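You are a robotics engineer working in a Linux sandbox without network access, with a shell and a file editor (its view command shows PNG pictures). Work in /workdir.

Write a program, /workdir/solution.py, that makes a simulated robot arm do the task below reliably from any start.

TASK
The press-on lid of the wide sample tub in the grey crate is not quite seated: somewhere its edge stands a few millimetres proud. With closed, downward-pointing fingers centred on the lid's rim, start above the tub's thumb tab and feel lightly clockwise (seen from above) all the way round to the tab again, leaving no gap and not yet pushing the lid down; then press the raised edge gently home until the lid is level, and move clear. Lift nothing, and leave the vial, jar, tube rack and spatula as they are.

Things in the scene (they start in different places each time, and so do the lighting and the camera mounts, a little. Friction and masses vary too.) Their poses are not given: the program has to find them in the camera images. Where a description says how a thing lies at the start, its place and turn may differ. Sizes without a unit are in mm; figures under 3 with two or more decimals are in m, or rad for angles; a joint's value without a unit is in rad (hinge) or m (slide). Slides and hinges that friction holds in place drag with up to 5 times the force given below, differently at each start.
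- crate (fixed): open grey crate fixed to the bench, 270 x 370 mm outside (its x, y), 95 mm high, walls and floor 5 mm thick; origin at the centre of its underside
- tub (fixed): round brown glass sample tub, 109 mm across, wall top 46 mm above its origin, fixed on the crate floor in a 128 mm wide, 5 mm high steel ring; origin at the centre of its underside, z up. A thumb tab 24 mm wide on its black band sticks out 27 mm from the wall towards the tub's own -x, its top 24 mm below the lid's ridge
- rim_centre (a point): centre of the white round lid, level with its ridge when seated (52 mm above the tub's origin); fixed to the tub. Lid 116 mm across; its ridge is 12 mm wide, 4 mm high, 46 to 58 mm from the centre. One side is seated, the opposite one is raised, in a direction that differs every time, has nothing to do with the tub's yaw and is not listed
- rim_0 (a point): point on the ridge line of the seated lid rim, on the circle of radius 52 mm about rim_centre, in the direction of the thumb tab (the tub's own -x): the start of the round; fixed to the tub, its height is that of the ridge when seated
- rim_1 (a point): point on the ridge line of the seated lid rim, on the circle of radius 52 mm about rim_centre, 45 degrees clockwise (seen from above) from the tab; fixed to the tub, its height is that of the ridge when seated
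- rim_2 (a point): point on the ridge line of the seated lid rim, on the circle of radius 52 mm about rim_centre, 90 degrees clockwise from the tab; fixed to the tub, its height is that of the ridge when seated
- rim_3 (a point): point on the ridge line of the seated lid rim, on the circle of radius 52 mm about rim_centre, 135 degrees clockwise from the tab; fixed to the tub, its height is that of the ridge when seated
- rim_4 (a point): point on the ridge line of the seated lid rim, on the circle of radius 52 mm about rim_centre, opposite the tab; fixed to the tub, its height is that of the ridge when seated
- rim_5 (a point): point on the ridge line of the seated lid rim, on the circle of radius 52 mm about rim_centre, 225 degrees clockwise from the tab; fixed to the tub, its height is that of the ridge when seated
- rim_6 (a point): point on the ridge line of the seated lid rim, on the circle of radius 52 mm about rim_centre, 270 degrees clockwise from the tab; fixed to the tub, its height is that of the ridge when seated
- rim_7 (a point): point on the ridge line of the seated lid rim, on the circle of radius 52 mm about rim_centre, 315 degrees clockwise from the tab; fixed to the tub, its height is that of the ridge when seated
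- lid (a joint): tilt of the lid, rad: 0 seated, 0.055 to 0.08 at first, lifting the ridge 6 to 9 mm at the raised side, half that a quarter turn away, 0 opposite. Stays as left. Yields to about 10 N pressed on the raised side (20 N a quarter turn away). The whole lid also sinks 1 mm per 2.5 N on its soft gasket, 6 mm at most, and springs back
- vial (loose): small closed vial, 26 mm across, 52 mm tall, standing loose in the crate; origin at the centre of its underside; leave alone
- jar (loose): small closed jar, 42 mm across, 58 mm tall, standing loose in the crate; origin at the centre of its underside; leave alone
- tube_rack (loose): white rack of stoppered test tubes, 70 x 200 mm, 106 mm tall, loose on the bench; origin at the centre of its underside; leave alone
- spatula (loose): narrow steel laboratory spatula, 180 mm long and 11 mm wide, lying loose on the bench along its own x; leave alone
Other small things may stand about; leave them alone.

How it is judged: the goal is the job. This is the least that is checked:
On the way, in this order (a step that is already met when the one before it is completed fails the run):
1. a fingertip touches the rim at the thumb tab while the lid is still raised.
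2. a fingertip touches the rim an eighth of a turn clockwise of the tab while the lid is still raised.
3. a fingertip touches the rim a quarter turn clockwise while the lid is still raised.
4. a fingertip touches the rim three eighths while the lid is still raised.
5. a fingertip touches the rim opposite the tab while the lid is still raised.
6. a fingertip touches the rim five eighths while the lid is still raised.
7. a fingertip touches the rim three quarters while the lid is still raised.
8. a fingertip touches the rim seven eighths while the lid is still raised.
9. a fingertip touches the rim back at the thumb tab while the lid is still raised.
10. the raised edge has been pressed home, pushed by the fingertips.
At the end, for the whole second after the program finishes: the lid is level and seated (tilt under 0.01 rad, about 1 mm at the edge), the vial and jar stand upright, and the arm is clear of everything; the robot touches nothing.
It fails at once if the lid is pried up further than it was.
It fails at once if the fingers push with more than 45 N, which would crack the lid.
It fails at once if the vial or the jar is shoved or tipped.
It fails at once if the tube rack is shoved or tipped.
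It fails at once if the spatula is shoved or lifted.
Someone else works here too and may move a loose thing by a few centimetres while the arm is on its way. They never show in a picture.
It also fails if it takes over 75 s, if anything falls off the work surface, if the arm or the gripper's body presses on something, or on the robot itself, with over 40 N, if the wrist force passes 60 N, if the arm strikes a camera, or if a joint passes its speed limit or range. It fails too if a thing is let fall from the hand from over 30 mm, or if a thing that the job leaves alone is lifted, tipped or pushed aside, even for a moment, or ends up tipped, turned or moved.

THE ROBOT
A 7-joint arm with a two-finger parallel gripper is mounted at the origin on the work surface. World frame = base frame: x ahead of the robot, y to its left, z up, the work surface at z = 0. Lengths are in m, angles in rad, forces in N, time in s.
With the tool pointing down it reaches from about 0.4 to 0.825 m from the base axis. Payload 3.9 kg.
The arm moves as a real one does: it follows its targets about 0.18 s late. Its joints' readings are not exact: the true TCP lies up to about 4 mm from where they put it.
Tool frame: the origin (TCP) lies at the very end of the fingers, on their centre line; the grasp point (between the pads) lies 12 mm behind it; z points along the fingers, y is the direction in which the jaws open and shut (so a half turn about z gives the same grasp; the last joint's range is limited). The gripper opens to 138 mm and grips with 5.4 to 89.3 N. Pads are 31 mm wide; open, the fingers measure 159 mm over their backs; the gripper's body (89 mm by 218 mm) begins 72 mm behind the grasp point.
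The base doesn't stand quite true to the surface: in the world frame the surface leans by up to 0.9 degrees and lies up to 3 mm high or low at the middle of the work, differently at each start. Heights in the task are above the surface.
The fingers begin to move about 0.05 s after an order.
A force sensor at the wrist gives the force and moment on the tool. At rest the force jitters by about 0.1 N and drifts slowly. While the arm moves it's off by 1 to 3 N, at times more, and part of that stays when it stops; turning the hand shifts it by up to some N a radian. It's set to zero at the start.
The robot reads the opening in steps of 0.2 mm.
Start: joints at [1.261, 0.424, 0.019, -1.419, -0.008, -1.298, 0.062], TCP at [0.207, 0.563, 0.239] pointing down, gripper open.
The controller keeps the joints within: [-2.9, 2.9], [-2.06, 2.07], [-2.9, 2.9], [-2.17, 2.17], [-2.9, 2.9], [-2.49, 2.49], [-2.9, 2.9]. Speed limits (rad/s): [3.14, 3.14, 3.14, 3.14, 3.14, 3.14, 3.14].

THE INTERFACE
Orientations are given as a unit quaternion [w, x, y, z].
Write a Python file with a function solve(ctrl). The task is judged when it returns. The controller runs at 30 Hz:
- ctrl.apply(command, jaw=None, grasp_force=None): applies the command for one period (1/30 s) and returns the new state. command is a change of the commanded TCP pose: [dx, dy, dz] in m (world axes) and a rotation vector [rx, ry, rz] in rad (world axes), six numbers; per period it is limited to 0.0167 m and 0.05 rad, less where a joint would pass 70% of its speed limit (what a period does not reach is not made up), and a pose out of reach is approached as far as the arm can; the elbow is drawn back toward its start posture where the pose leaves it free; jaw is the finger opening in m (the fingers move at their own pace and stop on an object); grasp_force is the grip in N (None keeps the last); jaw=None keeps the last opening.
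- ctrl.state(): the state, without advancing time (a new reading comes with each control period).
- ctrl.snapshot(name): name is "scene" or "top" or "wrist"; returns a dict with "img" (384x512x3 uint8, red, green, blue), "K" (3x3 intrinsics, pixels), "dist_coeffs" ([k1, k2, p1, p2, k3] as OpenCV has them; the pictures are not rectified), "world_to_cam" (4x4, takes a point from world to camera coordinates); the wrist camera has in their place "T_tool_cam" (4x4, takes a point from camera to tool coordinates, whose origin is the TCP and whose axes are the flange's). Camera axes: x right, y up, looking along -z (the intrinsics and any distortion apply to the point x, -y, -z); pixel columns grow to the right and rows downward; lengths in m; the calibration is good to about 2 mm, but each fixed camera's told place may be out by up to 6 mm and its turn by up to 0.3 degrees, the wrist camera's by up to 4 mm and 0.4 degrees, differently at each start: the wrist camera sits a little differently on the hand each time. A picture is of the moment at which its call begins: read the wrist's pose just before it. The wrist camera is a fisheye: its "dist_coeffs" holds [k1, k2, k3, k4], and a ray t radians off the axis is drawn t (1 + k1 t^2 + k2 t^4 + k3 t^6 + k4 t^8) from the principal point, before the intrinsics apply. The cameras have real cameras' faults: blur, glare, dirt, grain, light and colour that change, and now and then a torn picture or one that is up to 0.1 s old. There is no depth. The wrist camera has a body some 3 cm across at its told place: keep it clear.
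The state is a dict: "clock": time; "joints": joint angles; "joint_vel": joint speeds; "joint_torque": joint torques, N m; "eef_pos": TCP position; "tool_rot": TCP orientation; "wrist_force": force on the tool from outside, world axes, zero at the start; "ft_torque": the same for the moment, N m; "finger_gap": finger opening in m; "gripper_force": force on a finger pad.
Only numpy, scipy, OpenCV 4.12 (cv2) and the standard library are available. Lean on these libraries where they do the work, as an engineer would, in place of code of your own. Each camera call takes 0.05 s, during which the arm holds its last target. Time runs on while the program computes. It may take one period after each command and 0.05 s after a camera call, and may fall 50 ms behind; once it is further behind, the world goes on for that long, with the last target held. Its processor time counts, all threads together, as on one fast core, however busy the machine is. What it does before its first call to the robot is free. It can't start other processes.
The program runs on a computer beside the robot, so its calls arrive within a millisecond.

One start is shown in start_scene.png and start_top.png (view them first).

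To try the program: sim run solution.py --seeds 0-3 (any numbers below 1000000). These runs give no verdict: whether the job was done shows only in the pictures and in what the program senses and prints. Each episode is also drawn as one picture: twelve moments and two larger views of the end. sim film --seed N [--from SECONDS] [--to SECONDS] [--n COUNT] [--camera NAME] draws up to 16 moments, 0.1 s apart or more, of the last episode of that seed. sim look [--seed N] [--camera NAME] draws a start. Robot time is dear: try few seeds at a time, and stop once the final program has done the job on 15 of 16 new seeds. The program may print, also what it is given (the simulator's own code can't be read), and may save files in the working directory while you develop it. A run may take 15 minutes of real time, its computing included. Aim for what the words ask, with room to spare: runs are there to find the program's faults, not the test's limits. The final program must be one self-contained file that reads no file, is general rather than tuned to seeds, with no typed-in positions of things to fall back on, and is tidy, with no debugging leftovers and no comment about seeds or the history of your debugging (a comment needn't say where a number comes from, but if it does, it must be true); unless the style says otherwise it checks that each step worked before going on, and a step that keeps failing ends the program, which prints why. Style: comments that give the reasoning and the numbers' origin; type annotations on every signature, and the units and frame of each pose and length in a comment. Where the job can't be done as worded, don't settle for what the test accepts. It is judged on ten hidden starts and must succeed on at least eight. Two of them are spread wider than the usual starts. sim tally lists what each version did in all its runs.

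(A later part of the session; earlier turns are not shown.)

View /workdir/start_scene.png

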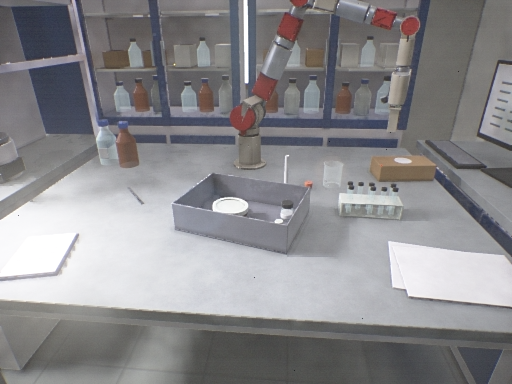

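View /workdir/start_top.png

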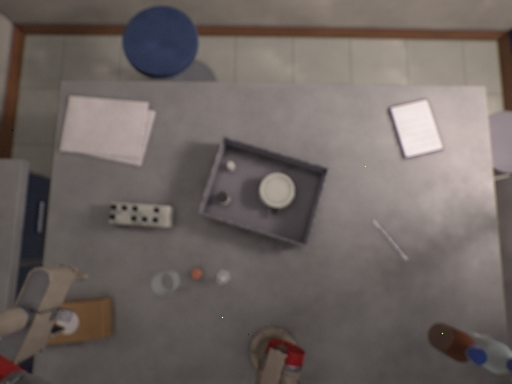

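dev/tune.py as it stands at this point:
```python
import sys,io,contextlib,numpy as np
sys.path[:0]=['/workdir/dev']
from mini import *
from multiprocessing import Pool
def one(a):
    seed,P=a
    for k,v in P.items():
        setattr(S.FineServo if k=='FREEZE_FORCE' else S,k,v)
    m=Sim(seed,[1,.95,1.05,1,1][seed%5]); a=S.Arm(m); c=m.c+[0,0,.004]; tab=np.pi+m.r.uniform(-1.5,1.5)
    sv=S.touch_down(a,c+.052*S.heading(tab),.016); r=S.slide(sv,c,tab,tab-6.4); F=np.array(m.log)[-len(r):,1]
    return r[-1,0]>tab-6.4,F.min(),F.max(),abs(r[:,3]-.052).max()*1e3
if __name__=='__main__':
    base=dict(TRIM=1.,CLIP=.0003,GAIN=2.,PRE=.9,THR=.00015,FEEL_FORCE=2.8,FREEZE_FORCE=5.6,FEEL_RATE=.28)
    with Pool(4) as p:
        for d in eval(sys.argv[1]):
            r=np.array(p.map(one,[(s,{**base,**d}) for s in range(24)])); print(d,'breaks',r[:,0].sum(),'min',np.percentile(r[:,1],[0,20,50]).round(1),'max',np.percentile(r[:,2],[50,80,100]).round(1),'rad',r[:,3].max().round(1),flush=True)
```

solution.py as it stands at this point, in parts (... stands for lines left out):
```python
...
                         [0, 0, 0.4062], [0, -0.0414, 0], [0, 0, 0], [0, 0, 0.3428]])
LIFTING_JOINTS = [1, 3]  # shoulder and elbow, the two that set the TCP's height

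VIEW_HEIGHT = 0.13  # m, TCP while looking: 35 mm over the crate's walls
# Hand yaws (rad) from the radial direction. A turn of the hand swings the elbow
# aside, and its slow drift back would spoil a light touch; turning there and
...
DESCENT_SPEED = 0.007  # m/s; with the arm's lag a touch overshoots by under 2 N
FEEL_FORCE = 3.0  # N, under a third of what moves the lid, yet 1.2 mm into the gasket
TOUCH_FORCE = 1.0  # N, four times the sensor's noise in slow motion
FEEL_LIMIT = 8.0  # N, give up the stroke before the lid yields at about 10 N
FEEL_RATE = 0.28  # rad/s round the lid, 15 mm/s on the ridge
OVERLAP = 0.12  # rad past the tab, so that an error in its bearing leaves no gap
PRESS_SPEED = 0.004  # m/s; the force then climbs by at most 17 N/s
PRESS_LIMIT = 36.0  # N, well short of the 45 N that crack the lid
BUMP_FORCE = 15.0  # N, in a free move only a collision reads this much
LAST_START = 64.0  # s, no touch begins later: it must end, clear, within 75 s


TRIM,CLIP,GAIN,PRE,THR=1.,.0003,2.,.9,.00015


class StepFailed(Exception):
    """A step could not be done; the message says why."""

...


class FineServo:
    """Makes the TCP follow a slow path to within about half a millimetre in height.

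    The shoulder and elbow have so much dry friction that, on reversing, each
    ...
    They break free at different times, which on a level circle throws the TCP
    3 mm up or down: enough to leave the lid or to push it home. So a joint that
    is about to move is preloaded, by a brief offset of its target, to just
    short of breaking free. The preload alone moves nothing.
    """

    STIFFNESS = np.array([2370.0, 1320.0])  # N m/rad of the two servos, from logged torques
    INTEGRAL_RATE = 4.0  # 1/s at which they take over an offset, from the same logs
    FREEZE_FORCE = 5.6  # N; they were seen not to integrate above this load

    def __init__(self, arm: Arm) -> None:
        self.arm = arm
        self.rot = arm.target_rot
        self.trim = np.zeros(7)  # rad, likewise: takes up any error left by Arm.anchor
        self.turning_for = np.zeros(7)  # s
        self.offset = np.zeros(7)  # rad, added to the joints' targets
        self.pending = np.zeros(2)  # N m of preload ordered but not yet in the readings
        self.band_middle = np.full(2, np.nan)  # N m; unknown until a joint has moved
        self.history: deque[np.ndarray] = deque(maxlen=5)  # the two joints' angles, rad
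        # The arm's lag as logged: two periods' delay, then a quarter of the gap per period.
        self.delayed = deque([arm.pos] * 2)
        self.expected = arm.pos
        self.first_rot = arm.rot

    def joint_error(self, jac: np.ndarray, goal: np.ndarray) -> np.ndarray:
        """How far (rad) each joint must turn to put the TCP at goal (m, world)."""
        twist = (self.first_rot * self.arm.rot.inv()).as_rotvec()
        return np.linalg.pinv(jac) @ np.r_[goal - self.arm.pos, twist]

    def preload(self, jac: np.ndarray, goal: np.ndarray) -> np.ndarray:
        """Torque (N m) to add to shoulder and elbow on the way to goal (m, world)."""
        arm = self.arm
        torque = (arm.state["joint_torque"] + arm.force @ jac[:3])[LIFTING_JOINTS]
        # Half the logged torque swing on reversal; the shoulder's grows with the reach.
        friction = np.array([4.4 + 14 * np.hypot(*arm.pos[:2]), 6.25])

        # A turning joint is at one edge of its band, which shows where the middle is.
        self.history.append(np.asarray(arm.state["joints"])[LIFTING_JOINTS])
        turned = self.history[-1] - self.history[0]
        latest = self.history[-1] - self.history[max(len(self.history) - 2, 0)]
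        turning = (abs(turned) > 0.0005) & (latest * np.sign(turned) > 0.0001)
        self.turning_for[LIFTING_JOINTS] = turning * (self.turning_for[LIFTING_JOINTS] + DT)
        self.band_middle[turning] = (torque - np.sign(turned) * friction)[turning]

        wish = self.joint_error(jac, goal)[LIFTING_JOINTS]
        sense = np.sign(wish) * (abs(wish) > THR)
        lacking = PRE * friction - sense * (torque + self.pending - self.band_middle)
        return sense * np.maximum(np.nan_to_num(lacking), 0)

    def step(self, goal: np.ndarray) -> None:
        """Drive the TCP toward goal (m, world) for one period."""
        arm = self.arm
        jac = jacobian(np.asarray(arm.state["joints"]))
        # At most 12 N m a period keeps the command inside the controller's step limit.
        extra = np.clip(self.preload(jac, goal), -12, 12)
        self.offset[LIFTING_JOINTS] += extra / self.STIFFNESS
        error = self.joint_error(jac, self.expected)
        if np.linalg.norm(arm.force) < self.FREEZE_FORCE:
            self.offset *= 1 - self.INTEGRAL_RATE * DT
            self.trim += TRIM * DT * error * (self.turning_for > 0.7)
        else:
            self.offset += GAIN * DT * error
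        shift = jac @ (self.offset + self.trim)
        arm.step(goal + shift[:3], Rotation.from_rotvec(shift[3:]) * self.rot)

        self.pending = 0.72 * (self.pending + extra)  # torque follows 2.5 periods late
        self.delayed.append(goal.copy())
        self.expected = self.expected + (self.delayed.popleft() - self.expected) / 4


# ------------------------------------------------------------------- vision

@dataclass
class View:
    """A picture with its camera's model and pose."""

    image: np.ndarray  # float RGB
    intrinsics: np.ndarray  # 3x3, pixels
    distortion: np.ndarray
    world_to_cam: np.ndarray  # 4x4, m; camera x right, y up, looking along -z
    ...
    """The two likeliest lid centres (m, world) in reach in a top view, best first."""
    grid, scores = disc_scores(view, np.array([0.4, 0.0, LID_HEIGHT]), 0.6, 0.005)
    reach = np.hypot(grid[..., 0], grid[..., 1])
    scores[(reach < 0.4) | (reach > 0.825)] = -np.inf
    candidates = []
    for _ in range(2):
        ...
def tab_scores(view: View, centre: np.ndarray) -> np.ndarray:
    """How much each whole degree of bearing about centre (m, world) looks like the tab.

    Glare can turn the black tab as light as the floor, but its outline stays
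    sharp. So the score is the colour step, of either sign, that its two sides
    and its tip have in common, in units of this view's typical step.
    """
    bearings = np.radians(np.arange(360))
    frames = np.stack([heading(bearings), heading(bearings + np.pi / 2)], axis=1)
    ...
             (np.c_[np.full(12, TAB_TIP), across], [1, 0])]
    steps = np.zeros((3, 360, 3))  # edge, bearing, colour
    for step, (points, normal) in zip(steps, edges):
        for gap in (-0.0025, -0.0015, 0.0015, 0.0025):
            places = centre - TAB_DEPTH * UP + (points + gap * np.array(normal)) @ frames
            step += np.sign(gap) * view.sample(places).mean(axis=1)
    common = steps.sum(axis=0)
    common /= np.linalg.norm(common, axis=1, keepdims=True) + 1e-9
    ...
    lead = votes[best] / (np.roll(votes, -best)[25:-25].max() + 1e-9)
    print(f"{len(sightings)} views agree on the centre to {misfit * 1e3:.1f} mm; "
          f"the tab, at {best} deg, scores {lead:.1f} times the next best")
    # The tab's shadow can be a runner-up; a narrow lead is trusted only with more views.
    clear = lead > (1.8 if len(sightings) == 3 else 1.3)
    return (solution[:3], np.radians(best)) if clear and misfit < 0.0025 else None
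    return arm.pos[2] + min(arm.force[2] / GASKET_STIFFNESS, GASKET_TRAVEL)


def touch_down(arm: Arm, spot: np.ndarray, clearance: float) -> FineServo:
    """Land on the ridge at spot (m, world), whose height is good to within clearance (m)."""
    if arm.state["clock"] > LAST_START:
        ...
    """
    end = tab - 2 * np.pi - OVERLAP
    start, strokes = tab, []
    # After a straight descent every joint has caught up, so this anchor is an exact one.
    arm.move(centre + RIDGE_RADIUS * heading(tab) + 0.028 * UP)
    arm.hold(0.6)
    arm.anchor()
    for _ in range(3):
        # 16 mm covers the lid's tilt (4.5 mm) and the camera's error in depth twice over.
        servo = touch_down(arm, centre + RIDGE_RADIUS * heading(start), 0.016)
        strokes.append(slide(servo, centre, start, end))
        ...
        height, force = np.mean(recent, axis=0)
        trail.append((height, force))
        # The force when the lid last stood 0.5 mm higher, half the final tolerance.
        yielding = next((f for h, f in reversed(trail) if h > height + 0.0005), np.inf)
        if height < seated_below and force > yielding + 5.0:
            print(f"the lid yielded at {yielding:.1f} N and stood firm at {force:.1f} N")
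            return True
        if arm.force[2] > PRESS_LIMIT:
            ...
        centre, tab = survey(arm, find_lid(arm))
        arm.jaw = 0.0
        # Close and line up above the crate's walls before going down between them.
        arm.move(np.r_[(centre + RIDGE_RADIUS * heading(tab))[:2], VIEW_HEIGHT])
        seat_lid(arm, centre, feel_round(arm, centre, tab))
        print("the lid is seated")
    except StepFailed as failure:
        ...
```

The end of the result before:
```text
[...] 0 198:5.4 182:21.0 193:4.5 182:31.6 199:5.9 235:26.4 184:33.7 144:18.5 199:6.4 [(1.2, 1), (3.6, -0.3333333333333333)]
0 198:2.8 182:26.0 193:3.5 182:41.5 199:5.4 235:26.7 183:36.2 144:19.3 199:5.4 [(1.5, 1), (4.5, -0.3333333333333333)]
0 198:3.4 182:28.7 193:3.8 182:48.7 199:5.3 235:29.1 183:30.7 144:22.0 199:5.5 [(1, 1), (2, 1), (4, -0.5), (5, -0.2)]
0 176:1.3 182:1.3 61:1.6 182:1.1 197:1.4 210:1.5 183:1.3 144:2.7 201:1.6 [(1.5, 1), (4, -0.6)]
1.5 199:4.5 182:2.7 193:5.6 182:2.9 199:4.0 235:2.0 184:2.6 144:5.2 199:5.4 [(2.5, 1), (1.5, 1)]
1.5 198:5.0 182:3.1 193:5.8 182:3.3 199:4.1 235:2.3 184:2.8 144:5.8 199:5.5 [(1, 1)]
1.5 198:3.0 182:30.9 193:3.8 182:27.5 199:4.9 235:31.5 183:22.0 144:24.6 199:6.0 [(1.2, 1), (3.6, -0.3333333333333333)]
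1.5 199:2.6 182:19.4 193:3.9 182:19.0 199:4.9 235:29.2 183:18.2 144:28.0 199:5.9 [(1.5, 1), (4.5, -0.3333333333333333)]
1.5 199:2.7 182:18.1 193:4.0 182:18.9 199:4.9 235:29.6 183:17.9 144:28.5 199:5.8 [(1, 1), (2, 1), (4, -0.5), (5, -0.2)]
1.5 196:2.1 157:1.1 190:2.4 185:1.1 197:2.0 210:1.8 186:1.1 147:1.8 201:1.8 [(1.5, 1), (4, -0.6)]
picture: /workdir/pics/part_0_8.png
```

View /workdir/pics/part_0_8.png

View /workdir/pics/film_12_22.png

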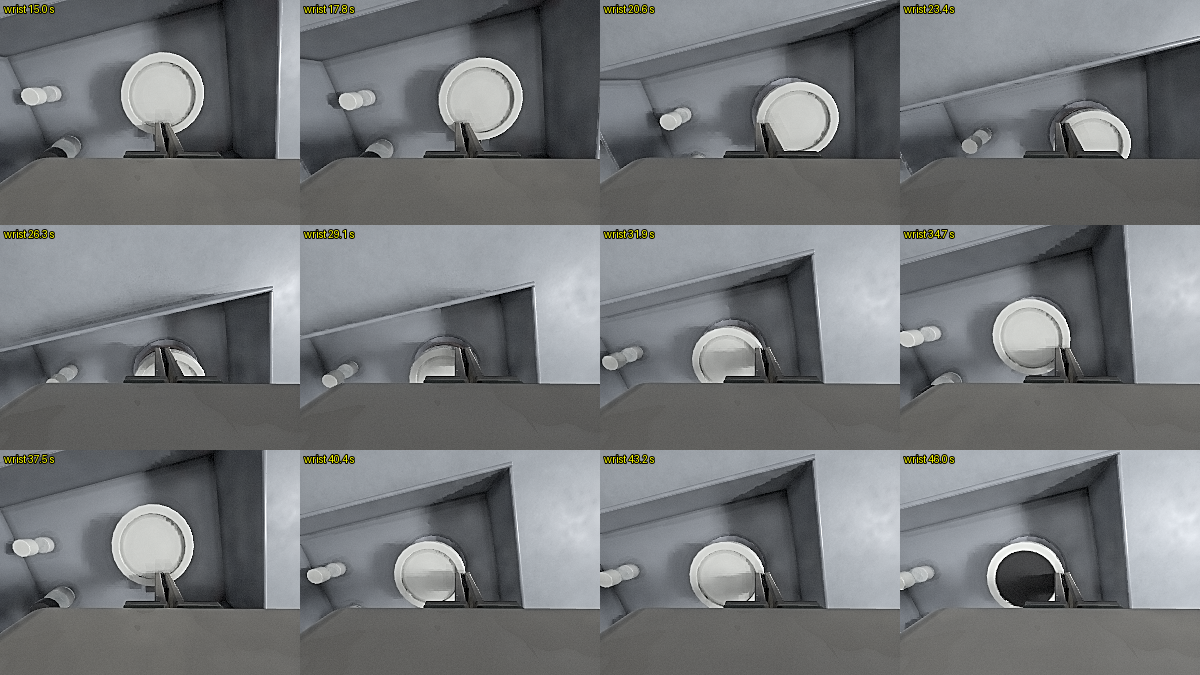

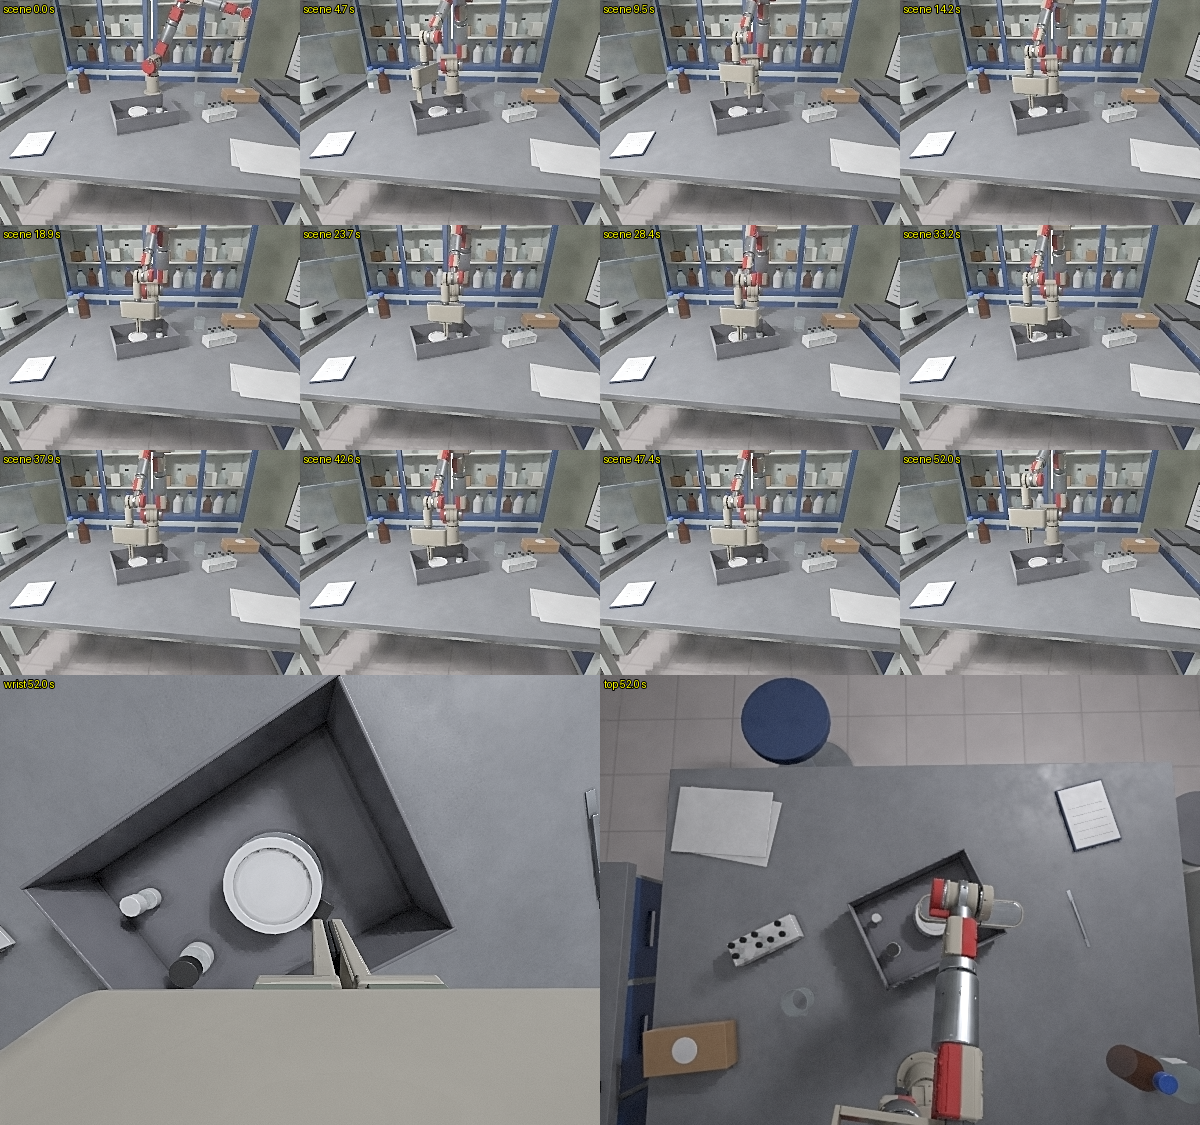

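```bash
cd /workdir; python3 - <<'E'
s=open('solution.py').read()
def rep(a,b):
    global s
    assert s.count(a)==1,a
    s=s.replace(a,b)
def between(a,b,new):
    global s
    i=s.index(a); j=s.index(b,i); s=s[:i]+new+s[j:]
between("TRIM,CLIP","class StepFailed","")
between("    STIFFNESS = np","# ------------------------------------------------------------------- vision",'''    STIFFNESS = np.array([2370.0, 1320.0])  # N m/rad of the two servos, from logged torques
    INTEGRAL_RATE = 4.0  # 1/s at which they take over an offset, from the same logs
    FREEZE_FORCE = 5.6  # N; at about this load they were seen to stop integrating

    def __init__(self, arm: Arm) -> None:
        """Take over an arm that stands still."""
        self.arm = arm
        self.target_rot, self.measured_rot = arm.target_rot, arm.rot  # both are kept
        self.offset = np.zeros(7)  # rad, added to the joints' targets for a short while
        self.trim = np.zeros(7)  # rad, added for good: takes up what Arm.anchor missed
        # These four are for the shoulder and the elbow only.
        self.angles: deque[np.ndarray] = deque(maxlen=5)  # rad, the latest readings
        self.turning_for = np.zeros(2)  # s
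        self.band_middle = np.full(2, np.nan)  # N m; unknown until the joint has turned
        self.pending = np.zeros(2)  # N m of preload ordered but not yet in the readings
        # Where the TCP should be by now (m, world). The arm's lag as logged is two
        # periods' delay, then a quarter of the remaining gap per period.
        self.expected = arm.pos
        self.delayed = deque([arm.pos] * 2)

    def joint_error(self, jac: np.ndarray, goal: np.ndarray) -> np.ndarray:
        """How far (rad) each joint must turn to put the TCP at goal (m, world)."""
        twist = (self.measured_rot * self.arm.rot.inv()).as_rotvec()
        return np.linalg.pinv(jac) @ np.r_[goal - self.arm.pos, twist]

    def preload(self, jac: np.ndarray, goal: np.ndarray) -> np.ndarray:
        """Torque (N m) to add to shoulder and elbow on the way to goal (m, world)."""
        arm = self.arm
        torque = (arm.state["joint_torque"] + arm.force @ jac[:3])[LIFTING_JOINTS]
        # Half the logged torque swing on reversal; the shoulder's grows with the reach.
        friction = np.array([4.4 + 14 * np.hypot(*arm.pos[:2]), 6.25])

        # A turning joint is at one edge of its band, which shows where the middle
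        # is. The thresholds are well over the readings' noise of 0.02 mrad.
        angles = np.asarray(arm.state["joints"])[LIFTING_JOINTS]
        past = self.angles or [angles]
        direction = np.sign(angles - past[0])
        turning = (abs(angles - past[0]) > 0.0006) & (direction * (angles - past[-1]) > 0.0001)
        self.angles.append(angles)
        self.turning_for = turning * (self.turning_for + DT)
        self.band_middle[turning] = (torque - direction * friction)[turning]

        wish = self.joint_error(jac, goal)[LIFTING_JOINTS]
        sense = np.sign(wish) * (abs(wish) > 0.00015)  # less is under 0.1 mm of height
        lacking = 0.9 * friction - sense * (torque + self.pending - self.band_middle)
        # At most 12 N m a period keeps the command inside the controller's step limit.
        return sense * np.clip(np.nan_to_num(lacking), 0, 12)

    def step(self, goal: np.ndarray) -> None:
        """Drive the TCP toward goal (m, world) for one period."""
        arm = self.arm
        jac = jacobian(np.asarray(arm.state["joints"]))
        extra = self.preload(jac, goal)
        self.offset[LIFTING_JOINTS] += extra / self.STIFFNESS
        self.pending = 0.72 * (self.pending + extra)  # torque follows 2.5 periods late

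        error = self.joint_error(jac, self.expected)
        if np.linalg.norm(arm.force) < self.FREEZE_FORCE:
            self.offset *= 1 - self.INTEGRAL_RATE * DT
            # Only a joint that has had time to catch up shows the anchor's error.
            self.trim[LIFTING_JOINTS] += DT * error[LIFTING_JOINTS] * (self.turning_for > 0.7)
        else:
            # Integrate in the servos' place, at half their rate because of the lag.
            self.offset += self.INTEGRAL_RATE / 2 * DT * error

        shift = jac @ (self.offset + self.trim)
        arm.step(goal + shift[:3], Rotation.from_rotvec(shift[3:]) * self.target_rot)
        self.delayed.append(goal.copy())
        self.expected = self.expected + (self.delayed.popleft() - self.expected) / 4


''')
rep("to within about half a millimetre in height","to within a millimetre in height")
rep("short of breaking free. The preload alone moves nothing.","short of breaking free; its servo then has little left to do.")
rep('''        for gap in (-0.0025, -0.0015, 0.0015, 0.0025):
''','''        # The outer pair of samples cancels an even slope, as at a shadow's soft edge.
        for gap, weight in ((-0.0036, 1 / 3), (-0.0012, -1), (0.0012, 1), (0.0036, -1 / 3)):
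''')
rep("np.sign(gap) * view","weight * view")
rep("    Glare can turn the black tab as light as the floor, but its outline stays\n    sharp. So","    Glare can turn the black tab as light as the floor, but its outline stays\n    sharp, unlike that of its shadow. So")
rep(" So the score is the colour step, of either sign, that its two sides\n    and its tip have in common, in units of this view's typical step."," So the score is the colour step, of either\n    sign, that its two sides and its tip have in common, in units of this view's\n    typical step.")
rep("# The tab's shadow can be a runner-up; a narrow lead is trusted only with more views.","# A narrow lead is trusted only with more views behind it.")
rep("(reach < 0.4) | (reach > 0.825)","(reach < 0.38) | (reach > 0.825)")
rep("PRESS_SPEED =","YIELD_FORCE = 10.0  # N, the least that the raised side is said to need\nPRESS_SPEED =")
rep("before the lid yields at about 10 N","before the lid yields")
rep('''        yielding = next((f for h, f in reversed(trail) if h > height + 0.0005), np.inf)
        if height < seated_below and force > yielding + 5.0:
''','''        yielding = next((f for h, f in reversed(trail) if h > height + 0.0005), 0.0)
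        if height < seated_below and force > max(yielding, YIELD_FORCE) + 5.0:
''')
rep("# s, no touch begins later: it must end, clear, within 75 s","# s; a press begun later might not end within the 75 s allowed")
rep("VIEW_HEIGHT = 0.13","# The elbow meets its limit with the wrist 0.40 m from the base axis at the lid's height.\nNEAREST_WRIST = 0.42  # m\n\nVIEW_HEIGHT = 0.13")
rep("def touch_down",'''def feeling_rotation(centre: np.ndarray) -> Rotation:
    """Tool-to-world rotation for work on a lid at centre (m, world).

    The fingers point straight down, unless the near side of the rim is too
    close to the base: then they lean just enough to keep the wrist in range.
    """
    radial = np.arctan2(centre[1], centre[0])
    shortfall = max(NEAREST_WRIST - (np.hypot(*centre[:2]) - RIDGE_RADIUS), 0.0)
    lean = shortfall / LINK_OFFSETS[-1, 2]
    return Rotation.from_rotvec(lean * heading(radial + np.pi / 2)) * pointing_down(radial)


def touch_down''')
rep("[:2], VIEW_HEIGHT])\n        seat","[:2], VIEW_HEIGHT],\n                 feeling_rotation(centre))\n        seat")
rep("so this anchor is an exact one","so this anchor is a close one")
rep("# 16 mm covers the lid's tilt (4.5 mm) and the camera's error in depth twice over.","# 16 mm covers the lid's tilt (4.5 mm) and the camera's error in depth, with room.")
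open('solution.py','w').write(s)
E
sed -i 's/base=dict(.*/base={}/' dev/tune.py; OMP_NUM_THREADS=1 python3 dev/tune.py "[{}]"; mkdir -p dev/old2; mv dev/r_* dev/old2
(sed 's/NEAREST_WRIST = 0.42 /NEAREST_WRIST = 0.445 /' solution.py; cat dev/wrap.py) > dev/lean.py; sim run dev/lean.py --seeds 22; python3 -c "
import pickle,glob
D=pickle.load(open(glob.glob('dev/r_*')[0],'rb'));print(min(l[2]['joints'][3] for l in D['log']))"; cat solution.py
```

```text
{} breaks 0.0 min [1.3 1.9 2.1] max [4.2 4.5 5.2] rad 1.2
seed 22: ran (52.12 s)
  peaks (forces smoothed over 0.04 s; joint_speed as a share of its limit): {'wrist_N': 17.54, 'joint_speed': 0.43}
  printed:
    3 views agree on the centre to 0.1 mm; the tab, at 235 deg, scores 27.1 times the next best
    felt round with 1.6 to 4.2 N, within 1.9 mm of the ridge line as seen
    the edge stands 8.4 mm proud at 248 deg
    the lid yielded at 9.9 N and stood firm at 15.5 N
    that edge came down 8.1 mm, to +0.3 mm against the opposite one
    the lid is seated
    /workdir/dev/r_00_450.pkl
seed 22 drawn, picture: /workdir/pics/film_13_22.png
1 run
-2.0345335039805845
"""Feel round the rim of the sample tub's lid, then press its raised edge home.

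1. The top camera finds the lid roughly; the wrist camera, from several hand
   yaws, finds its centre and the thumb tab.
2. The closed fingertips slide clockwise round the ridge with a light force.
   The heights they feel tell which side is raised.
3. That side is pressed until it stops yielding, and is then felt once more.

Units are m, rad, N and s. Positions are in the world (base) frame as the
joint readings give it, unless a comment says otherwise. A bearing is an angle
about the lid's centre, anticlockwise from world +x seen from above.
"""
from collections import deque
from dataclasses import dataclass
from typing import Any

import cv2
import numpy as np
from scipy.ndimage import gaussian_filter1d
from scipy.optimize import least_squares
from scipy.spatial.transform import Rotation

DT = 1 / 30  # s, control period
UP = np.array([0.0, 0.0, 1.0])

# The tub, from the task's description (m).
LID_RADIUS = 0.058
RIDGE_RADIUS = 0.052
MEAN_LIFT = 0.0037  # the lid's middle is lifted half as much as the edge's 6 to 9 mm
LID_HEIGHT = 0.005 + 0.052 + MEAN_LIFT  # above the bench: crate floor, tub, lift
TAB_DEPTH = 0.024 + MEAN_LIFT  # the tab's top, below the middle of the raised lid
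TAB_TIP = 0.0545 + 0.027  # from the tub's axis
TAB_HALF_WIDTH = 0.012
GASKET_STIFFNESS = 2500.0  # N/m
GASKET_TRAVEL = 0.006

# The arm: joint axes and the offset (m) before each joint, in the frame of the
# link before it; the last offset leads to the TCP. Fitted to logged joint and
# TCP readings, and used only for the Jacobian.
JOINT_AXES = np.array([[0, 0, 1], [0, 1, 0], [0, 0, 1], [0, -1, 0],
                       [0, 0, 1], [0, -1, 0], [0, 0, 1]], float)
LINK_OFFSETS = np.array([[0, 0, 0.2338], [0, 0.0656, 0], [0, 0, 0.5019], [0, -0.057, 0],
                         [0, 0, 0.4062], [0, -0.0414, 0], [0, 0, 0], [0, 0, 0.3428]])
LIFTING_JOINTS = [1, 3]  # shoulder and elbow, the two that set the TCP's height

# The elbow meets its limit with the wrist 0.40 m from the base axis at the lid's height.
NEAREST_WRIST = 0.42  # m

VIEW_HEIGHT = 0.13  # m, TCP while looking: 35 mm over the crate's walls
# Hand yaws (rad) from the radial direction. A turn of the hand swings the elbow
# aside, and its slow drift back would spoil a light touch; turning there and
# part of the way back leaves almost none.
VIEW_TURNS = (1.3, -0.8, 0.0)
SPARE_VIEW_TURNS = (0.9, -0.4, 0.1)  # used when the first views leave doubt

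DESCENT_SPEED = 0.007  # m/s; with the arm's lag a touch overshoots by under 2 N
FEEL_FORCE = 3.0  # N, under a third of what moves the lid, yet 1.2 mm into the gasket
TOUCH_FORCE = 1.0  # N, four times the sensor's noise in slow motion
FEEL_LIMIT = 8.0  # N, give up the stroke before the lid yields
FEEL_RATE = 0.28  # rad/s round the lid, 15 mm/s on the ridge
OVERLAP = 0.12  # rad past the tab, so that an error in its bearing leaves no gap
YIELD_FORCE = 10.0  # N, the least that the raised side is said to need
PRESS_SPEED = 0.004  # m/s; the force then climbs by at most 17 N/s
PRESS_LIMIT = 36.0  # N, well short of the 45 N that crack the lid
BUMP_FORCE = 15.0  # N, in a free move only a collision reads this much
LAST_START = 64.0  # s; a press begun later might not end within the 75 s allowed


class StepFailed(Exception):
    """A step could not be done; the message says why."""


def heading(angle: float | np.ndarray) -> np.ndarray:
    """Horizontal unit vectors (..., 3) at angles (rad) from world +x."""
    return np.stack([np.cos(angle), np.sin(angle), np.zeros_like(angle)], axis=-1)


def pointing_down(yaw: float) -> Rotation:
    """Tool-to-world rotation with the fingers down and tool x at yaw (rad)."""
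    return Rotation.from_euler("xz", [np.pi, yaw])


def jacobian(joints: np.ndarray) -> np.ndarray:
    """6x7 TCP Jacobian (m/rad, then rad/rad; world axes) at joints (rad)."""
    turns = Rotation.from_rotvec(JOINT_AXES * joints[:, None]).as_matrix()
    frame, origin, axes, origins = np.eye(3), np.zeros(3), [], []
    for axis, offset, turn in zip(JOINT_AXES, LINK_OFFSETS, turns):
        origin = origin + frame @ offset
        axes.append(frame @ axis)
        origins.append(origin)
        frame = frame @ turn
    tcp = origin + frame @ LINK_OFFSETS[-1]
    return np.hstack([np.cross(axes, tcp - np.array(origins)), axes]).T


# ------------------------------------------------------------------- motion

class Arm:
    """Absolute TCP targets on top of the controller's incremental commands."""

    def __init__(self, ctrl: Any) -> None:
        self.ctrl = ctrl
        self.state = ctrl.state()
        self.jaw: float | None = None  # m, the finger opening ordered
        self.force_zero = np.zeros(3)  # N, world axes
        self.anchor()

    @property
    def pos(self) -> np.ndarray:
        """Measured TCP position (m, world)."""
        return np.array(self.state["eef_pos"])

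    @property
    def rot(self) -> Rotation:
        """Measured tool-to-world rotation."""
        return Rotation.from_quat(np.roll(self.state["tool_rot"], -1))

    @property
    def force(self) -> np.ndarray:
        """Force on the tool (N, world axes) since the last tare."""
        return self.state["wrist_force"] - self.force_zero

    def anchor(self) -> None:
        """Take the measured pose as the controller's target, which it doesn't tell."""
        self.target_pos, self.target_rot = self.pos, self.rot

    def step(self, pos: np.ndarray, rot: Rotation) -> None:
        """Command a nearby TCP pose (m, world) for one period."""
        change = np.r_[pos - self.target_pos, (rot * self.target_rot.inv()).as_rotvec()]
        self.state = self.ctrl.apply(change, jaw=self.jaw)
        self.target_pos, self.target_rot = pos.copy(), rot

    def hold(self, duration: float) -> np.ndarray:
        """Keep still for duration (s); return the median raw force (N, world axes)."""
        forces = []
        for _ in range(round(duration / DT)):
            self.step(self.target_pos, self.target_rot)
            forces.append(self.state["wrist_force"])
        return np.median(forces, axis=0)

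    def move(self, pos: np.ndarray, rot: Rotation | None = None, guarded: bool = True) -> None:
        """Go smoothly in a straight line to a TCP pose (m, world)."""
        start_pos, start_rot = self.target_pos, self.target_rot
        turn = np.zeros(3) if rot is None else (rot * start_rot.inv()).as_rotvec()
        distance = np.linalg.norm(pos - start_pos)
        # A cosine ramp that peaks at no more than 0.4 m/s, 1.3 rad/s and
        # 0.6 m/s^2: inside the controller's limits, so no command is clipped.
        duration = np.pi * max(distance / 0.8, np.linalg.norm(turn) / 2.6,
                               np.sqrt(distance / 1.2), 0.1)
        for phase in np.linspace(0, np.pi, int(duration / DT) + 2)[1:]:
            share = (1 - np.cos(phase)) / 2
            self.step(start_pos + share * (pos - start_pos),
                      Rotation.from_rotvec(share * turn) * start_rot)
            if guarded and np.linalg.norm(self.force) > BUMP_FORCE:
                raise StepFailed("the hand met something on a free move")

    def rise(self, height: float) -> None:
        """Go straight up to a TCP height (m, world), off whatever is touched."""
        self.move(np.r_[self.target_pos[:2], max(height, self.target_pos[2])], guarded=False)


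class FineServo:
    """Makes the TCP follow a slow path to within a millimetre in height.

    The shoulder and elbow have so much dry friction that, on reversing, each
    stands still until its servo has wound the torque across the friction band.
    They break free at different times, which on a level circle throws the TCP
    3 mm up or down: enough to leave the lid or to push it home. So a joint that
    is about to move is preloaded, by a brief offset of its target, to just
    short of breaking free; its servo then has little left to do.
    """

    STIFFNESS = np.array([2370.0, 1320.0])  # N m/rad of the two servos, from logged torques
    INTEGRAL_RATE = 4.0  # 1/s at which they take over an offset, from the same logs
    FREEZE_FORCE = 5.6  # N; at about this load they were seen to stop integrating

    def __init__(self, arm: Arm) -> None:
        """Take over an arm that stands still."""
        self.arm = arm
        self.target_rot, self.measured_rot = arm.target_rot, arm.rot  # both are kept
        self.offset = np.zeros(7)  # rad, added to the joints' targets for a short while
        self.trim = np.zeros(7)  # rad, added for good: takes up what Arm.anchor missed
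        # These four are for the shoulder and the elbow only.
        self.angles: deque[np.ndarray] = deque(maxlen=5)  # rad, the latest readings
        self.turning_for = np.zeros(2)  # s
        self.band_middle = np.full(2, np.nan)  # N m; unknown until the joint has turned
        self.pending = np.zeros(2)  # N m of preload ordered but not yet in the readings
        # Where the TCP should be by now (m, world). The arm's lag as logged is two
        # periods' delay, then a quarter of the remaining gap per period.
        self.expected = arm.pos
        self.delayed = deque([arm.pos] * 2)

    def joint_error(self, jac: np.ndarray, goal: np.ndarray) -> np.ndarray:
        """How far (rad) each joint must turn to put the TCP at goal (m, world)."""
        twist = (self.measured_rot * self.arm.rot.inv()).as_rotvec()
        return np.linalg.pinv(jac) @ np.r_[goal - self.arm.pos, twist]

    def preload(self, jac: np.ndarray, goal: np.ndarray) -> np.ndarray:
        """Torque (N m) to add to shoulder and elbow on the way to goal (m, world)."""
        arm = self.arm
        torque = (arm.state["joint_torque"] + arm.force @ jac[:3])[LIFTING_JOINTS]
        # Half the logged torque swing on reversal; the shoulder's grows with the reach.
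        friction = np.array([4.4 + 14 * np.hypot(*arm.pos[:2]), 6.25])

        # A turning joint is at one edge of its band, which shows where the middle
        # is. The thresholds are well over the readings' noise of 0.02 mrad.
        angles = np.asarray(arm.state["joints"])[LIFTING_JOINTS]
        past = self.angles or [angles]
        direction = np.sign(angles - past[0])
        turning = (abs(angles - past[0]) > 0.0006) & (direction * (angles - past[-1]) > 0.0001)
        self.angles.append(angles)
        self.turning_for = turning * (self.turning_for + DT)
        self.band_middle[turning] = (torque - direction * friction)[turning]

        wish = self.joint_error(jac, goal)[LIFTING_JOINTS]
        sense = np.sign(wish) * (abs(wish) > 0.00015)  # less is under 0.1 mm of height
        lacking = 0.9 * friction - sense * (torque + self.pending - self.band_middle)
        # At most 12 N m a period keeps the command inside the controller's step limit.
        return sense * np.clip(np.nan_to_num(lacking), 0, 12)

    def step(self, goal: np.ndarray) -> None:
        """Drive the TCP toward goal (m, world) for one period."""
        arm = self.arm
        jac = jacobian(np.asarray(arm.state["joints"]))
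        extra = self.preload(jac, goal)
        self.offset[LIFTING_JOINTS] += extra / self.STIFFNESS
        self.pending = 0.72 * (self.pending + extra)  # torque follows 2.5 periods late

        error = self.joint_error(jac, self.expected)
        if np.linalg.norm(arm.force) < self.FREEZE_FORCE:
            self.offset *= 1 - self.INTEGRAL_RATE * DT
            # Only a joint that has had time to catch up shows the anchor's error.
            self.trim[LIFTING_JOINTS] += DT * error[LIFTING_JOINTS] * (self.turning_for > 0.7)
        else:
            # Integrate in the servos' place, at half their rate because of the lag.
            self.offset += self.INTEGRAL_RATE / 2 * DT * error

        shift = jac @ (self.offset + self.trim)
        arm.step(goal + shift[:3], Rotation.from_rotvec(shift[3:]) * self.target_rot)
        self.delayed.append(goal.copy())
        self.expected = self.expected + (self.delayed.popleft() - self.expected) / 4


# ------------------------------------------------------------------- vision

@dataclass
class View:
    """A picture with its camera's model and pose."""

    image: np.ndarray  # float RGB
    intrinsics: np.ndarray  # 3x3, pixels
    distortion: np.ndarray
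    world_to_cam: np.ndarray  # 4x4, m; camera x right, y up, looking along -z
    tool_rot: Rotation | None  # tool to world; None for a fixed camera

    @property
    def origin(self) -> np.ndarray:
        """The camera's position (m, world)."""
        return np.linalg.inv(self.world_to_cam)[:3, 3]

    def sample(self, points: np.ndarray) -> np.ndarray:
        """Colours (rows, columns, 3) seen at points (rows, columns, 3; m, world)."""
        rays = (points @ self.world_to_cam[:3, :3].T + self.world_to_cam[:3, 3]) * [1, -1, -1]
        project = cv2.projectPoints if self.tool_rot is None else cv2.fisheye.projectPoints
        pixels, _ = project(rays.reshape(-1, 1, 3), np.zeros(3), np.zeros(3),
                            self.intrinsics, self.distortion)
        pixels = pixels.reshape(*points.shape[:2], 2).astype(np.float32)
        return cv2.remap(self.image, pixels, None, cv2.INTER_LINEAR,
                         borderMode=cv2.BORDER_REPLICATE)


def take_view(arm: Arm, camera: str) -> View:
    """The median of three pictures, which drops a torn one and calms the grain."""
    shots = [arm.ctrl.snapshot(camera)]
    arm.state = arm.ctrl.state()  # the pose of the middle picture, should the arm creep
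    shots += [arm.ctrl.snapshot(camera) for _ in range(2)]
    image = np.median([shot["img"] for shot in shots], axis=0).astype(np.float32)
    shot = shots[0]
    model = np.array(shot["K"], float), np.array(shot["dist_coeffs"], float)
    if camera != "wrist":
        return View(image, *model, np.array(shot["world_to_cam"]), None)
    tool_to_world = np.eye(4)
    tool_to_world[:3, :3], tool_to_world[:3, 3] = arm.rot.as_matrix(), arm.pos
    return View(image, *model, np.linalg.inv(tool_to_world @ shot["T_tool_cam"]), arm.rot)


def disc_scores(view: View, middle: np.ndarray, half_size: float,
                cell: float) -> tuple[np.ndarray, np.ndarray]:
    """Rate a level square grid about middle (m, world) as places for the lid.

    Returns the grid (m, world) and, in grey levels, how much brighter it is
< truncated lines 306-342 >
...np.pi, 120, endpoint=False))
    radii = LID_RADIUS + np.arange(-0.008, 0.008, 0.0002)
    grey = view.sample(rough + spokes[:, None] * radii[:, None]).mean(axis=2)
    slope = gaussian_filter1d(grey, 3, axis=1, order=1)
    edge = (rough + spokes * radii[slope.argmin(axis=1), None])[:, :2]
    fit = least_squares(lambda c: np.linalg.norm(edge - c[:2], axis=1) - c[2],
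                        np.r_[rough[:2], LID_RADIUS], loss="cauchy", f_scale=0.0005)
    scale = LID_RADIUS / fit.x[2]
    if np.mean(abs(fit.fun) < 0.001) < 0.6 or abs(scale - 1) > 0.08:
        return None
    # The outline was drawn on a guessed plane; its known size gives the true depth.
    return view.origin + scale * (np.r_[fit.x[:2], rough[2]] - view.origin)


def tab_scores(view: View, centre: np.ndarray) -> np.ndarray:
    """How much each whole degree of bearing about centre (m, world) looks like the tab.

    Glare can turn the black tab as light as the floor, but its outline stays
    sharp, unlike that of its shadow. So the score is the colour step, of either
    sign, that its two sides and its tip have in common, in units of this view's
    typical step.
    """
    bearings = np.radians(np.arange(360))
    frames = np.stack([heading(bearings), heading(bearings + np.pi / 2)], axis=1)
    # Edges and their outward normals in the tab's frame (m; outward, sideways).
    # Nearer the axis than 68 mm the lid can hide the sides.
    along, across = np.linspace(0.068, TAB_TIP - 0.002, 12), np.linspace(-0.009, 0.009, 12)
    edges = [(np.c_[along, np.full(12, TAB_HALF_WIDTH)], [0, 1]),
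             (np.c_[along, np.full(12, -TAB_HALF_WIDTH)], [0, -1]),
             (np.c_[np.full(12, TAB_TIP), across], [1, 0])]
    steps = np.zeros((3, 360, 3))  # edge, bearing, colour
    for step, (points, normal) in zip(steps, edges):
        # The outer pair of samples cancels an even slope, as at a shadow's soft edge.
        for gap, weight in ((-0.0036, 1 / 3), (-0.0012, -1), (0.0012, 1), (0.0036, -1 / 3)):
            places = centre - TAB_DEPTH * UP + (points + gap * np.array(normal)) @ frames
            step += weight * view.sample(places).mean(axis=1)
    common = steps.sum(axis=0)
    common /= np.linalg.norm(common, axis=1, keepdims=True) + 1e-9
    weakest_two = np.sort((steps * common).sum(axis=2), axis=0)[:2].mean(axis=0)
    return np.maximum(weakest_two, 0) / (np.median(np.linalg.norm(steps, axis=2)) + 1e-9)


def merge_views(sightings: list[tuple[View, np.ndarray]]) -> tuple[np.ndarray, float] | None:
    """The lid's centre (m, world) and the tab's bearing (rad), or None if in doubt.

    Each sighting is a wrist view and the centre found in it. The camera's
    mounting error turns with the hand while the lid stays, so views at
    different yaws separate the two.
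    """
    if len(sightings) < 3:
        return None
    design = np.vstack([np.c_[np.eye(3), view.tool_rot.as_matrix()[:, :2]]
                        for view, _ in sightings])
    seen = np.concatenate([centre for _, centre in sightings])
    solution = np.linalg.lstsq(design, seen, rcond=None)[0]
    misfit = abs(design @ solution - seen).reshape(-1, 3)[:, :2].max()

    # The square root keeps one strong false edge from outvoting the other views.
    votes = np.mean([np.sqrt(tab_scores(*sighting)) for sighting in sightings], axis=0) ** 2
    votes = gaussian_filter1d(votes, 1, mode="wrap")
    best = int(votes.argmax())
    lead = votes[best] / (np.roll(votes, -best)[25:-25].max() + 1e-9)
    print(f"{len(sightings)} views agree on the centre to {misfit * 1e3:.1f} mm; "
          f"the tab, at {best} deg, scores {lead:.1f} times the next best")
    # A narrow lead is trusted only with more views behind it.
    clear = lead > (1.8 if len(sightings) == 3 else 1.3)
    return (solution[:3], np.radians(best)) if clear and misfit < 0.0025 else None


def look_at(arm: Arm, guess: np.ndarray, turn: float,
            height: float) -> tuple[View, np.ndarray | None]:
    """Look down on a supposed lid centre (m, world); return the view and the centre in it.

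    turn is the hand's yaw from the radial direction (rad), height the TCP's (m, world).
    """
    rot = pointing_down(np.arctan2(guess[1], guess[0]) + turn)
    # Where the lid's axis should lie in the tool frame (m): nearly under the
    # camera, so that the lid hides the bright steel ring but little of the tab.
    aim = np.array([0.055, -0.015, 0.0])
    arm.move(np.r_[(guess - rot.apply(aim))[:2], height], rot)
    arm.hold(0.55)  # the arm's lag, and a picture may be 0.1 s old
    view = take_view(arm, "wrist")
    return view, fit_lid(view, guess)


def find_lid(arm: Arm) -> np.ndarray:
    """A rough lid centre (m, world), confirmed by the wrist camera before the hand goes low."""
    travel_height = arm.pos[2]  # m; the start is well over everything on the way
    for guess in lid_candidates(take_view(arm, "top")):
        for turn in VIEW_TURNS[:2]:
            _, centre = look_at(arm, guess, turn, travel_height)
            if centre is not None:
                arm.anchor()  # the arm was still settling when its pose was first read
                return centre
    raise StepFailed("the cameras found no lid")


def survey(arm: Arm, guess: np.ndarray) -> tuple[np.ndarray, float]:
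    """From a rough centre, the middle of the ridge (m, world) and the tab's bearing (rad)."""
    sightings = []
    for turns in (VIEW_TURNS, SPARE_VIEW_TURNS):
        for turn in turns:
            view, centre = look_at(arm, guess, turn, VIEW_HEIGHT)
            if centre is not None:
                sightings.append((view, centre))
        found = merge_views(sightings)
        if found is not None:
            return found
    raise StepFailed("the views did not agree on the lid and its thumb tab")


# -------------------------------------------------------------------- touch

def unloaded_height(arm: Arm) -> float:
    """Height (m, world) that the touched spot would have without the gasket's sag."""
    return arm.pos[2] + min(arm.force[2] / GASKET_STIFFNESS, GASKET_TRAVEL)


def feeling_rotation(centre: np.ndarray) -> Rotation:
    """Tool-to-world rotation for work on a lid at centre (m, world).

    The fingers point straight down, unless the near side of the rim is too
    close to the base: then they lean just enough to keep the wrist in range.
    """
    radial = np.arctan2(centre[1], centre[0])
    shortfall = max(NEAREST_WRIST - (np.hypot(*centre[:2]) - RIDGE_RADIUS), 0.0)
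    lean = shortfall / LINK_OFFSETS[-1, 2]
    return Rotation.from_rotvec(lean * heading(radial + np.pi / 2)) * pointing_down(radial)


def touch_down(arm: Arm, spot: np.ndarray, clearance: float) -> FineServo:
    """Land on the ridge at spot (m, world), whose height is good to within clearance (m)."""
    if arm.state["clock"] > LAST_START:
        raise StepFailed("too little time is left for another touch")
    goal = spot + clearance * UP
    arm.move(goal)
    arm.hold(0.25)
    arm.force_zero = arm.hold(0.25)  # moving and turning the hand shift the sensor
    if arm.state["finger_gap"] > 0.003:
        raise StepFailed("the fingers did not close")
    servo = FineServo(arm)
    recent = deque([0.0] * 2, maxlen=2)
    while min(recent) < TOUCH_FORCE:
        if goal[2] < spot[2] - clearance:
            raise StepFailed("the fingers felt no lid where it was seen")
        goal[2] -= DESCENT_SPEED * DT
        servo.step(goal)
        recent.append(arm.force[2])
    return servo


def rest_lightly(servo: FineServo, duration: float) -> float:
    """Stay in place with the feeling force for duration (s); return the height (m, world)."""
    arm = servo.arm
    place, height = servo.expected[:2], unloaded_height(arm)
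    for _ in range(round(duration / DT)):
        servo.step(np.r_[place, height - FEEL_FORCE / GASKET_STIFFNESS])
        height += 0.2 * (unloaded_height(arm) - height)
    return height


def plane_terms(bearing: float | np.ndarray) -> np.ndarray:
    """Terms (..., 3) of a tilted circle's height at bearings (rad): 1, cosine, sine."""
    return np.stack([np.ones_like(bearing), np.cos(bearing), np.sin(bearing)], axis=-1)


class RimFilter:
    """Kalman filter for the ridge's height (m, world) against bearing (rad).

    The ridge is a tilted circle. Its mean height may wander, because the flat
    fingertips bear on it now with one edge and now with another.
    """

    def __init__(self, bearing: float, height: float) -> None:
        self.terms = np.array([height, 0.0, 0.0])
        self.covariance = np.diag([0.006, 0.003, 0.003]) ** 2  # the tilt is up to 4.5 mm
        self.update(bearing, height)

    def update(self, bearing: float, height: float) -> None:
        """Take in one period's reading, good to about 0.3 mm."""
        row = plane_terms(bearing)
        self.covariance[0, 0] += 0.00004 ** 2
        spread = self.covariance @ row
        gain = spread / (row @ spread + 0.0003 ** 2)
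        self.terms += gain * (height - row @ self.terms)
        self.covariance -= np.outer(gain, spread)

    def height(self, bearing: float) -> float:
        """The height expected at a bearing."""
        return float(plane_terms(bearing) @ self.terms)


def slide(servo: FineServo, centre: np.ndarray, start: float, end: float) -> np.ndarray:
    """Slide clockwise on the ridge about centre (m, world) between two bearings (rad).

    Stops early if the touch is lost or grows heavy. Returns a row per period:
    bearing (rad), unloaded height (m, world), force (N), distance from the axis (m).
    """
    arm = servo.arm
    height = rest_lightly(servo, 0.6)
    rim = RimFilter(start, height)
    recent = deque([FEEL_FORCE] * 3, maxlen=3)
    rows, led, reached, rate = [], start, start, 0.0
    while reached > end and 0.5 < np.median(recent) < FEEL_LIMIT and led > end - 0.4:
        rate = min(FEEL_RATE, rate + FEEL_RATE * DT)  # up to speed in a second
        led -= rate * DT
        goal = centre + RIDGE_RADIUS * heading(led)
        goal[2] = rim.height(led) - FEEL_FORCE / GASKET_STIFFNESS
        servo.step(goal)

        offset = complex(*(arm.pos - centre)[:2])
        reached = led + np.angle(offset * np.exp(-1j * led))
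        rim.update(reached, unloaded_height(arm))
        recent.append(arm.force[2])
        rows.append((reached, unloaded_height(arm), arm.force[2], abs(offset)))
    return np.array(rows)


def feel_round(arm: Arm, centre: np.ndarray, tab: float) -> np.ndarray:
    """Feel once round from the tab's bearing (rad) about centre (m, world).

    Returns the ridge's height as coefficients (m, world) of plane_terms.
    """
    end = tab - 2 * np.pi - OVERLAP
    start, strokes = tab, []
    # After a straight descent every joint has caught up, so this anchor is a close one.
    arm.move(centre + RIDGE_RADIUS * heading(tab) + 0.028 * UP)
    arm.hold(0.6)
    arm.anchor()
    for _ in range(3):
        # 16 mm covers the lid's tilt (4.5 mm) and the camera's error in depth, with room.
        servo = touch_down(arm, centre + RIDGE_RADIUS * heading(start), 0.016)
        strokes.append(slide(servo, centre, start, end))
        arm.rise(centre[2] + 0.016)
        reached = strokes[-1][-1, 0]
        if reached <= end:
            break
        print(f"the light touch broke off {np.degrees(tab - reached):.0f} deg from the tab")
        start = min(tab, reached + 0.25)  # go over the last 13 mm again, to leave no gap
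    else:
        raise StepFailed("the fingers could not keep a light touch on the rim")
    bearings, heights, forces, radii = np.vstack(strokes).T
    print(f"felt round with {forces.min():.1f} to {forces.max():.1f} N, within "
          f"{abs(radii - RIDGE_RADIUS).max() * 1e3:.1f} mm of the ridge line as seen")
    return np.linalg.lstsq(plane_terms(bearings), heights, rcond=None)[0]


def press(arm: Arm, seated_below: float) -> bool:
    """Press on from a touch, slowly, until the lid stops yielding; say whether it did.

    While the lid yields the force stays level and the unloaded height falls;
    once it is home the height stays and the force climbs. Only a stop under
    seated_below (m, world) counts, as a stiff lid also holds before it gives.
    """
    recent, trail = deque(maxlen=5), []
    # The highest lift, the gasket's travel and the arm's give make 24 mm.
    for _ in range(round(0.03 / (PRESS_SPEED * DT))):
        arm.step(arm.target_pos - PRESS_SPEED * DT * UP, arm.target_rot)
        recent.append((unloaded_height(arm), arm.force[2]))
        height, force = np.mean(recent, axis=0)
        trail.append((height, force))
        # The force when the lid last stood 0.5 mm higher, half the final tolerance.
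        yielding = next((f for h, f in reversed(trail) if h > height + 0.0005), 0.0)
        if height < seated_below and force > max(yielding, YIELD_FORCE) + 5.0:
            print(f"the lid yielded at {yielding:.1f} N and stood firm at {force:.1f} N")
            return True
        if arm.force[2] > PRESS_LIMIT:
            break
    print(f"pressed with {arm.force[2]:.1f} N and felt no clear stop")
    return False


def seat_lid(arm: Arm, centre: np.ndarray, ridge: np.ndarray) -> None:
    """Press home the high side of ridge (see feel_round) about centre (m, world)."""
    swing, raised = np.hypot(*ridge[1:]), np.arctan2(ridge[2], ridge[1])
    print(f"the edge stands {2e3 * swing:.1f} mm proud at {np.degrees(raised) % 360:.0f} deg")
    if swing < 0.001:
        raise StepFailed("no side of the lid felt raised")
    spot = centre + RIDGE_RADIUS * heading(raised)
    spot[2], low_side = ridge[0] + swing, ridge[0] - swing
    # The bench may lean 0.9 degrees, 1.6 mm across the ridge; 0.9 mm more is for noise.
    seated_below = low_side + 0.0025
    for _ in range(2):
        touch_down(arm, spot, 0.009)
        stopped = press(arm, seated_below)
        arm.rise(spot[2] + 0.004)
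        height = rest_lightly(touch_down(arm, np.r_[spot[:2], low_side], 0.012), 0.7)
        arm.rise(spot[2] + 0.009)
        print(f"that edge came down {(spot[2] - height) * 1e3:.1f} mm, to "
              f"{(height - low_side) * 1e3:+.1f} mm against the opposite one")
        if stopped and height < seated_below:
            return
    raise StepFailed("the lid did not go home under a safe force")


def solve(ctrl: Any) -> None:
    """Do the job, and end with the hand clear whether or not it went well."""
    arm = Arm(ctrl)
    try:
        centre, tab = survey(arm, find_lid(arm))
        arm.jaw = 0.0
        # Close and line up above the crate's walls before going down between them.
        arm.move(np.r_[(centre + RIDGE_RADIUS * heading(tab))[:2], VIEW_HEIGHT],
                 feeling_rotation(centre))
        seat_lid(arm, centre, feel_round(arm, centre, tab))
        print("the lid is seated")
    except StepFailed as failure:
        print(f"stopped: {failure}")
    arm.rise(VIEW_HEIGHT + 0.04)
    arm.hold(0.3)
```

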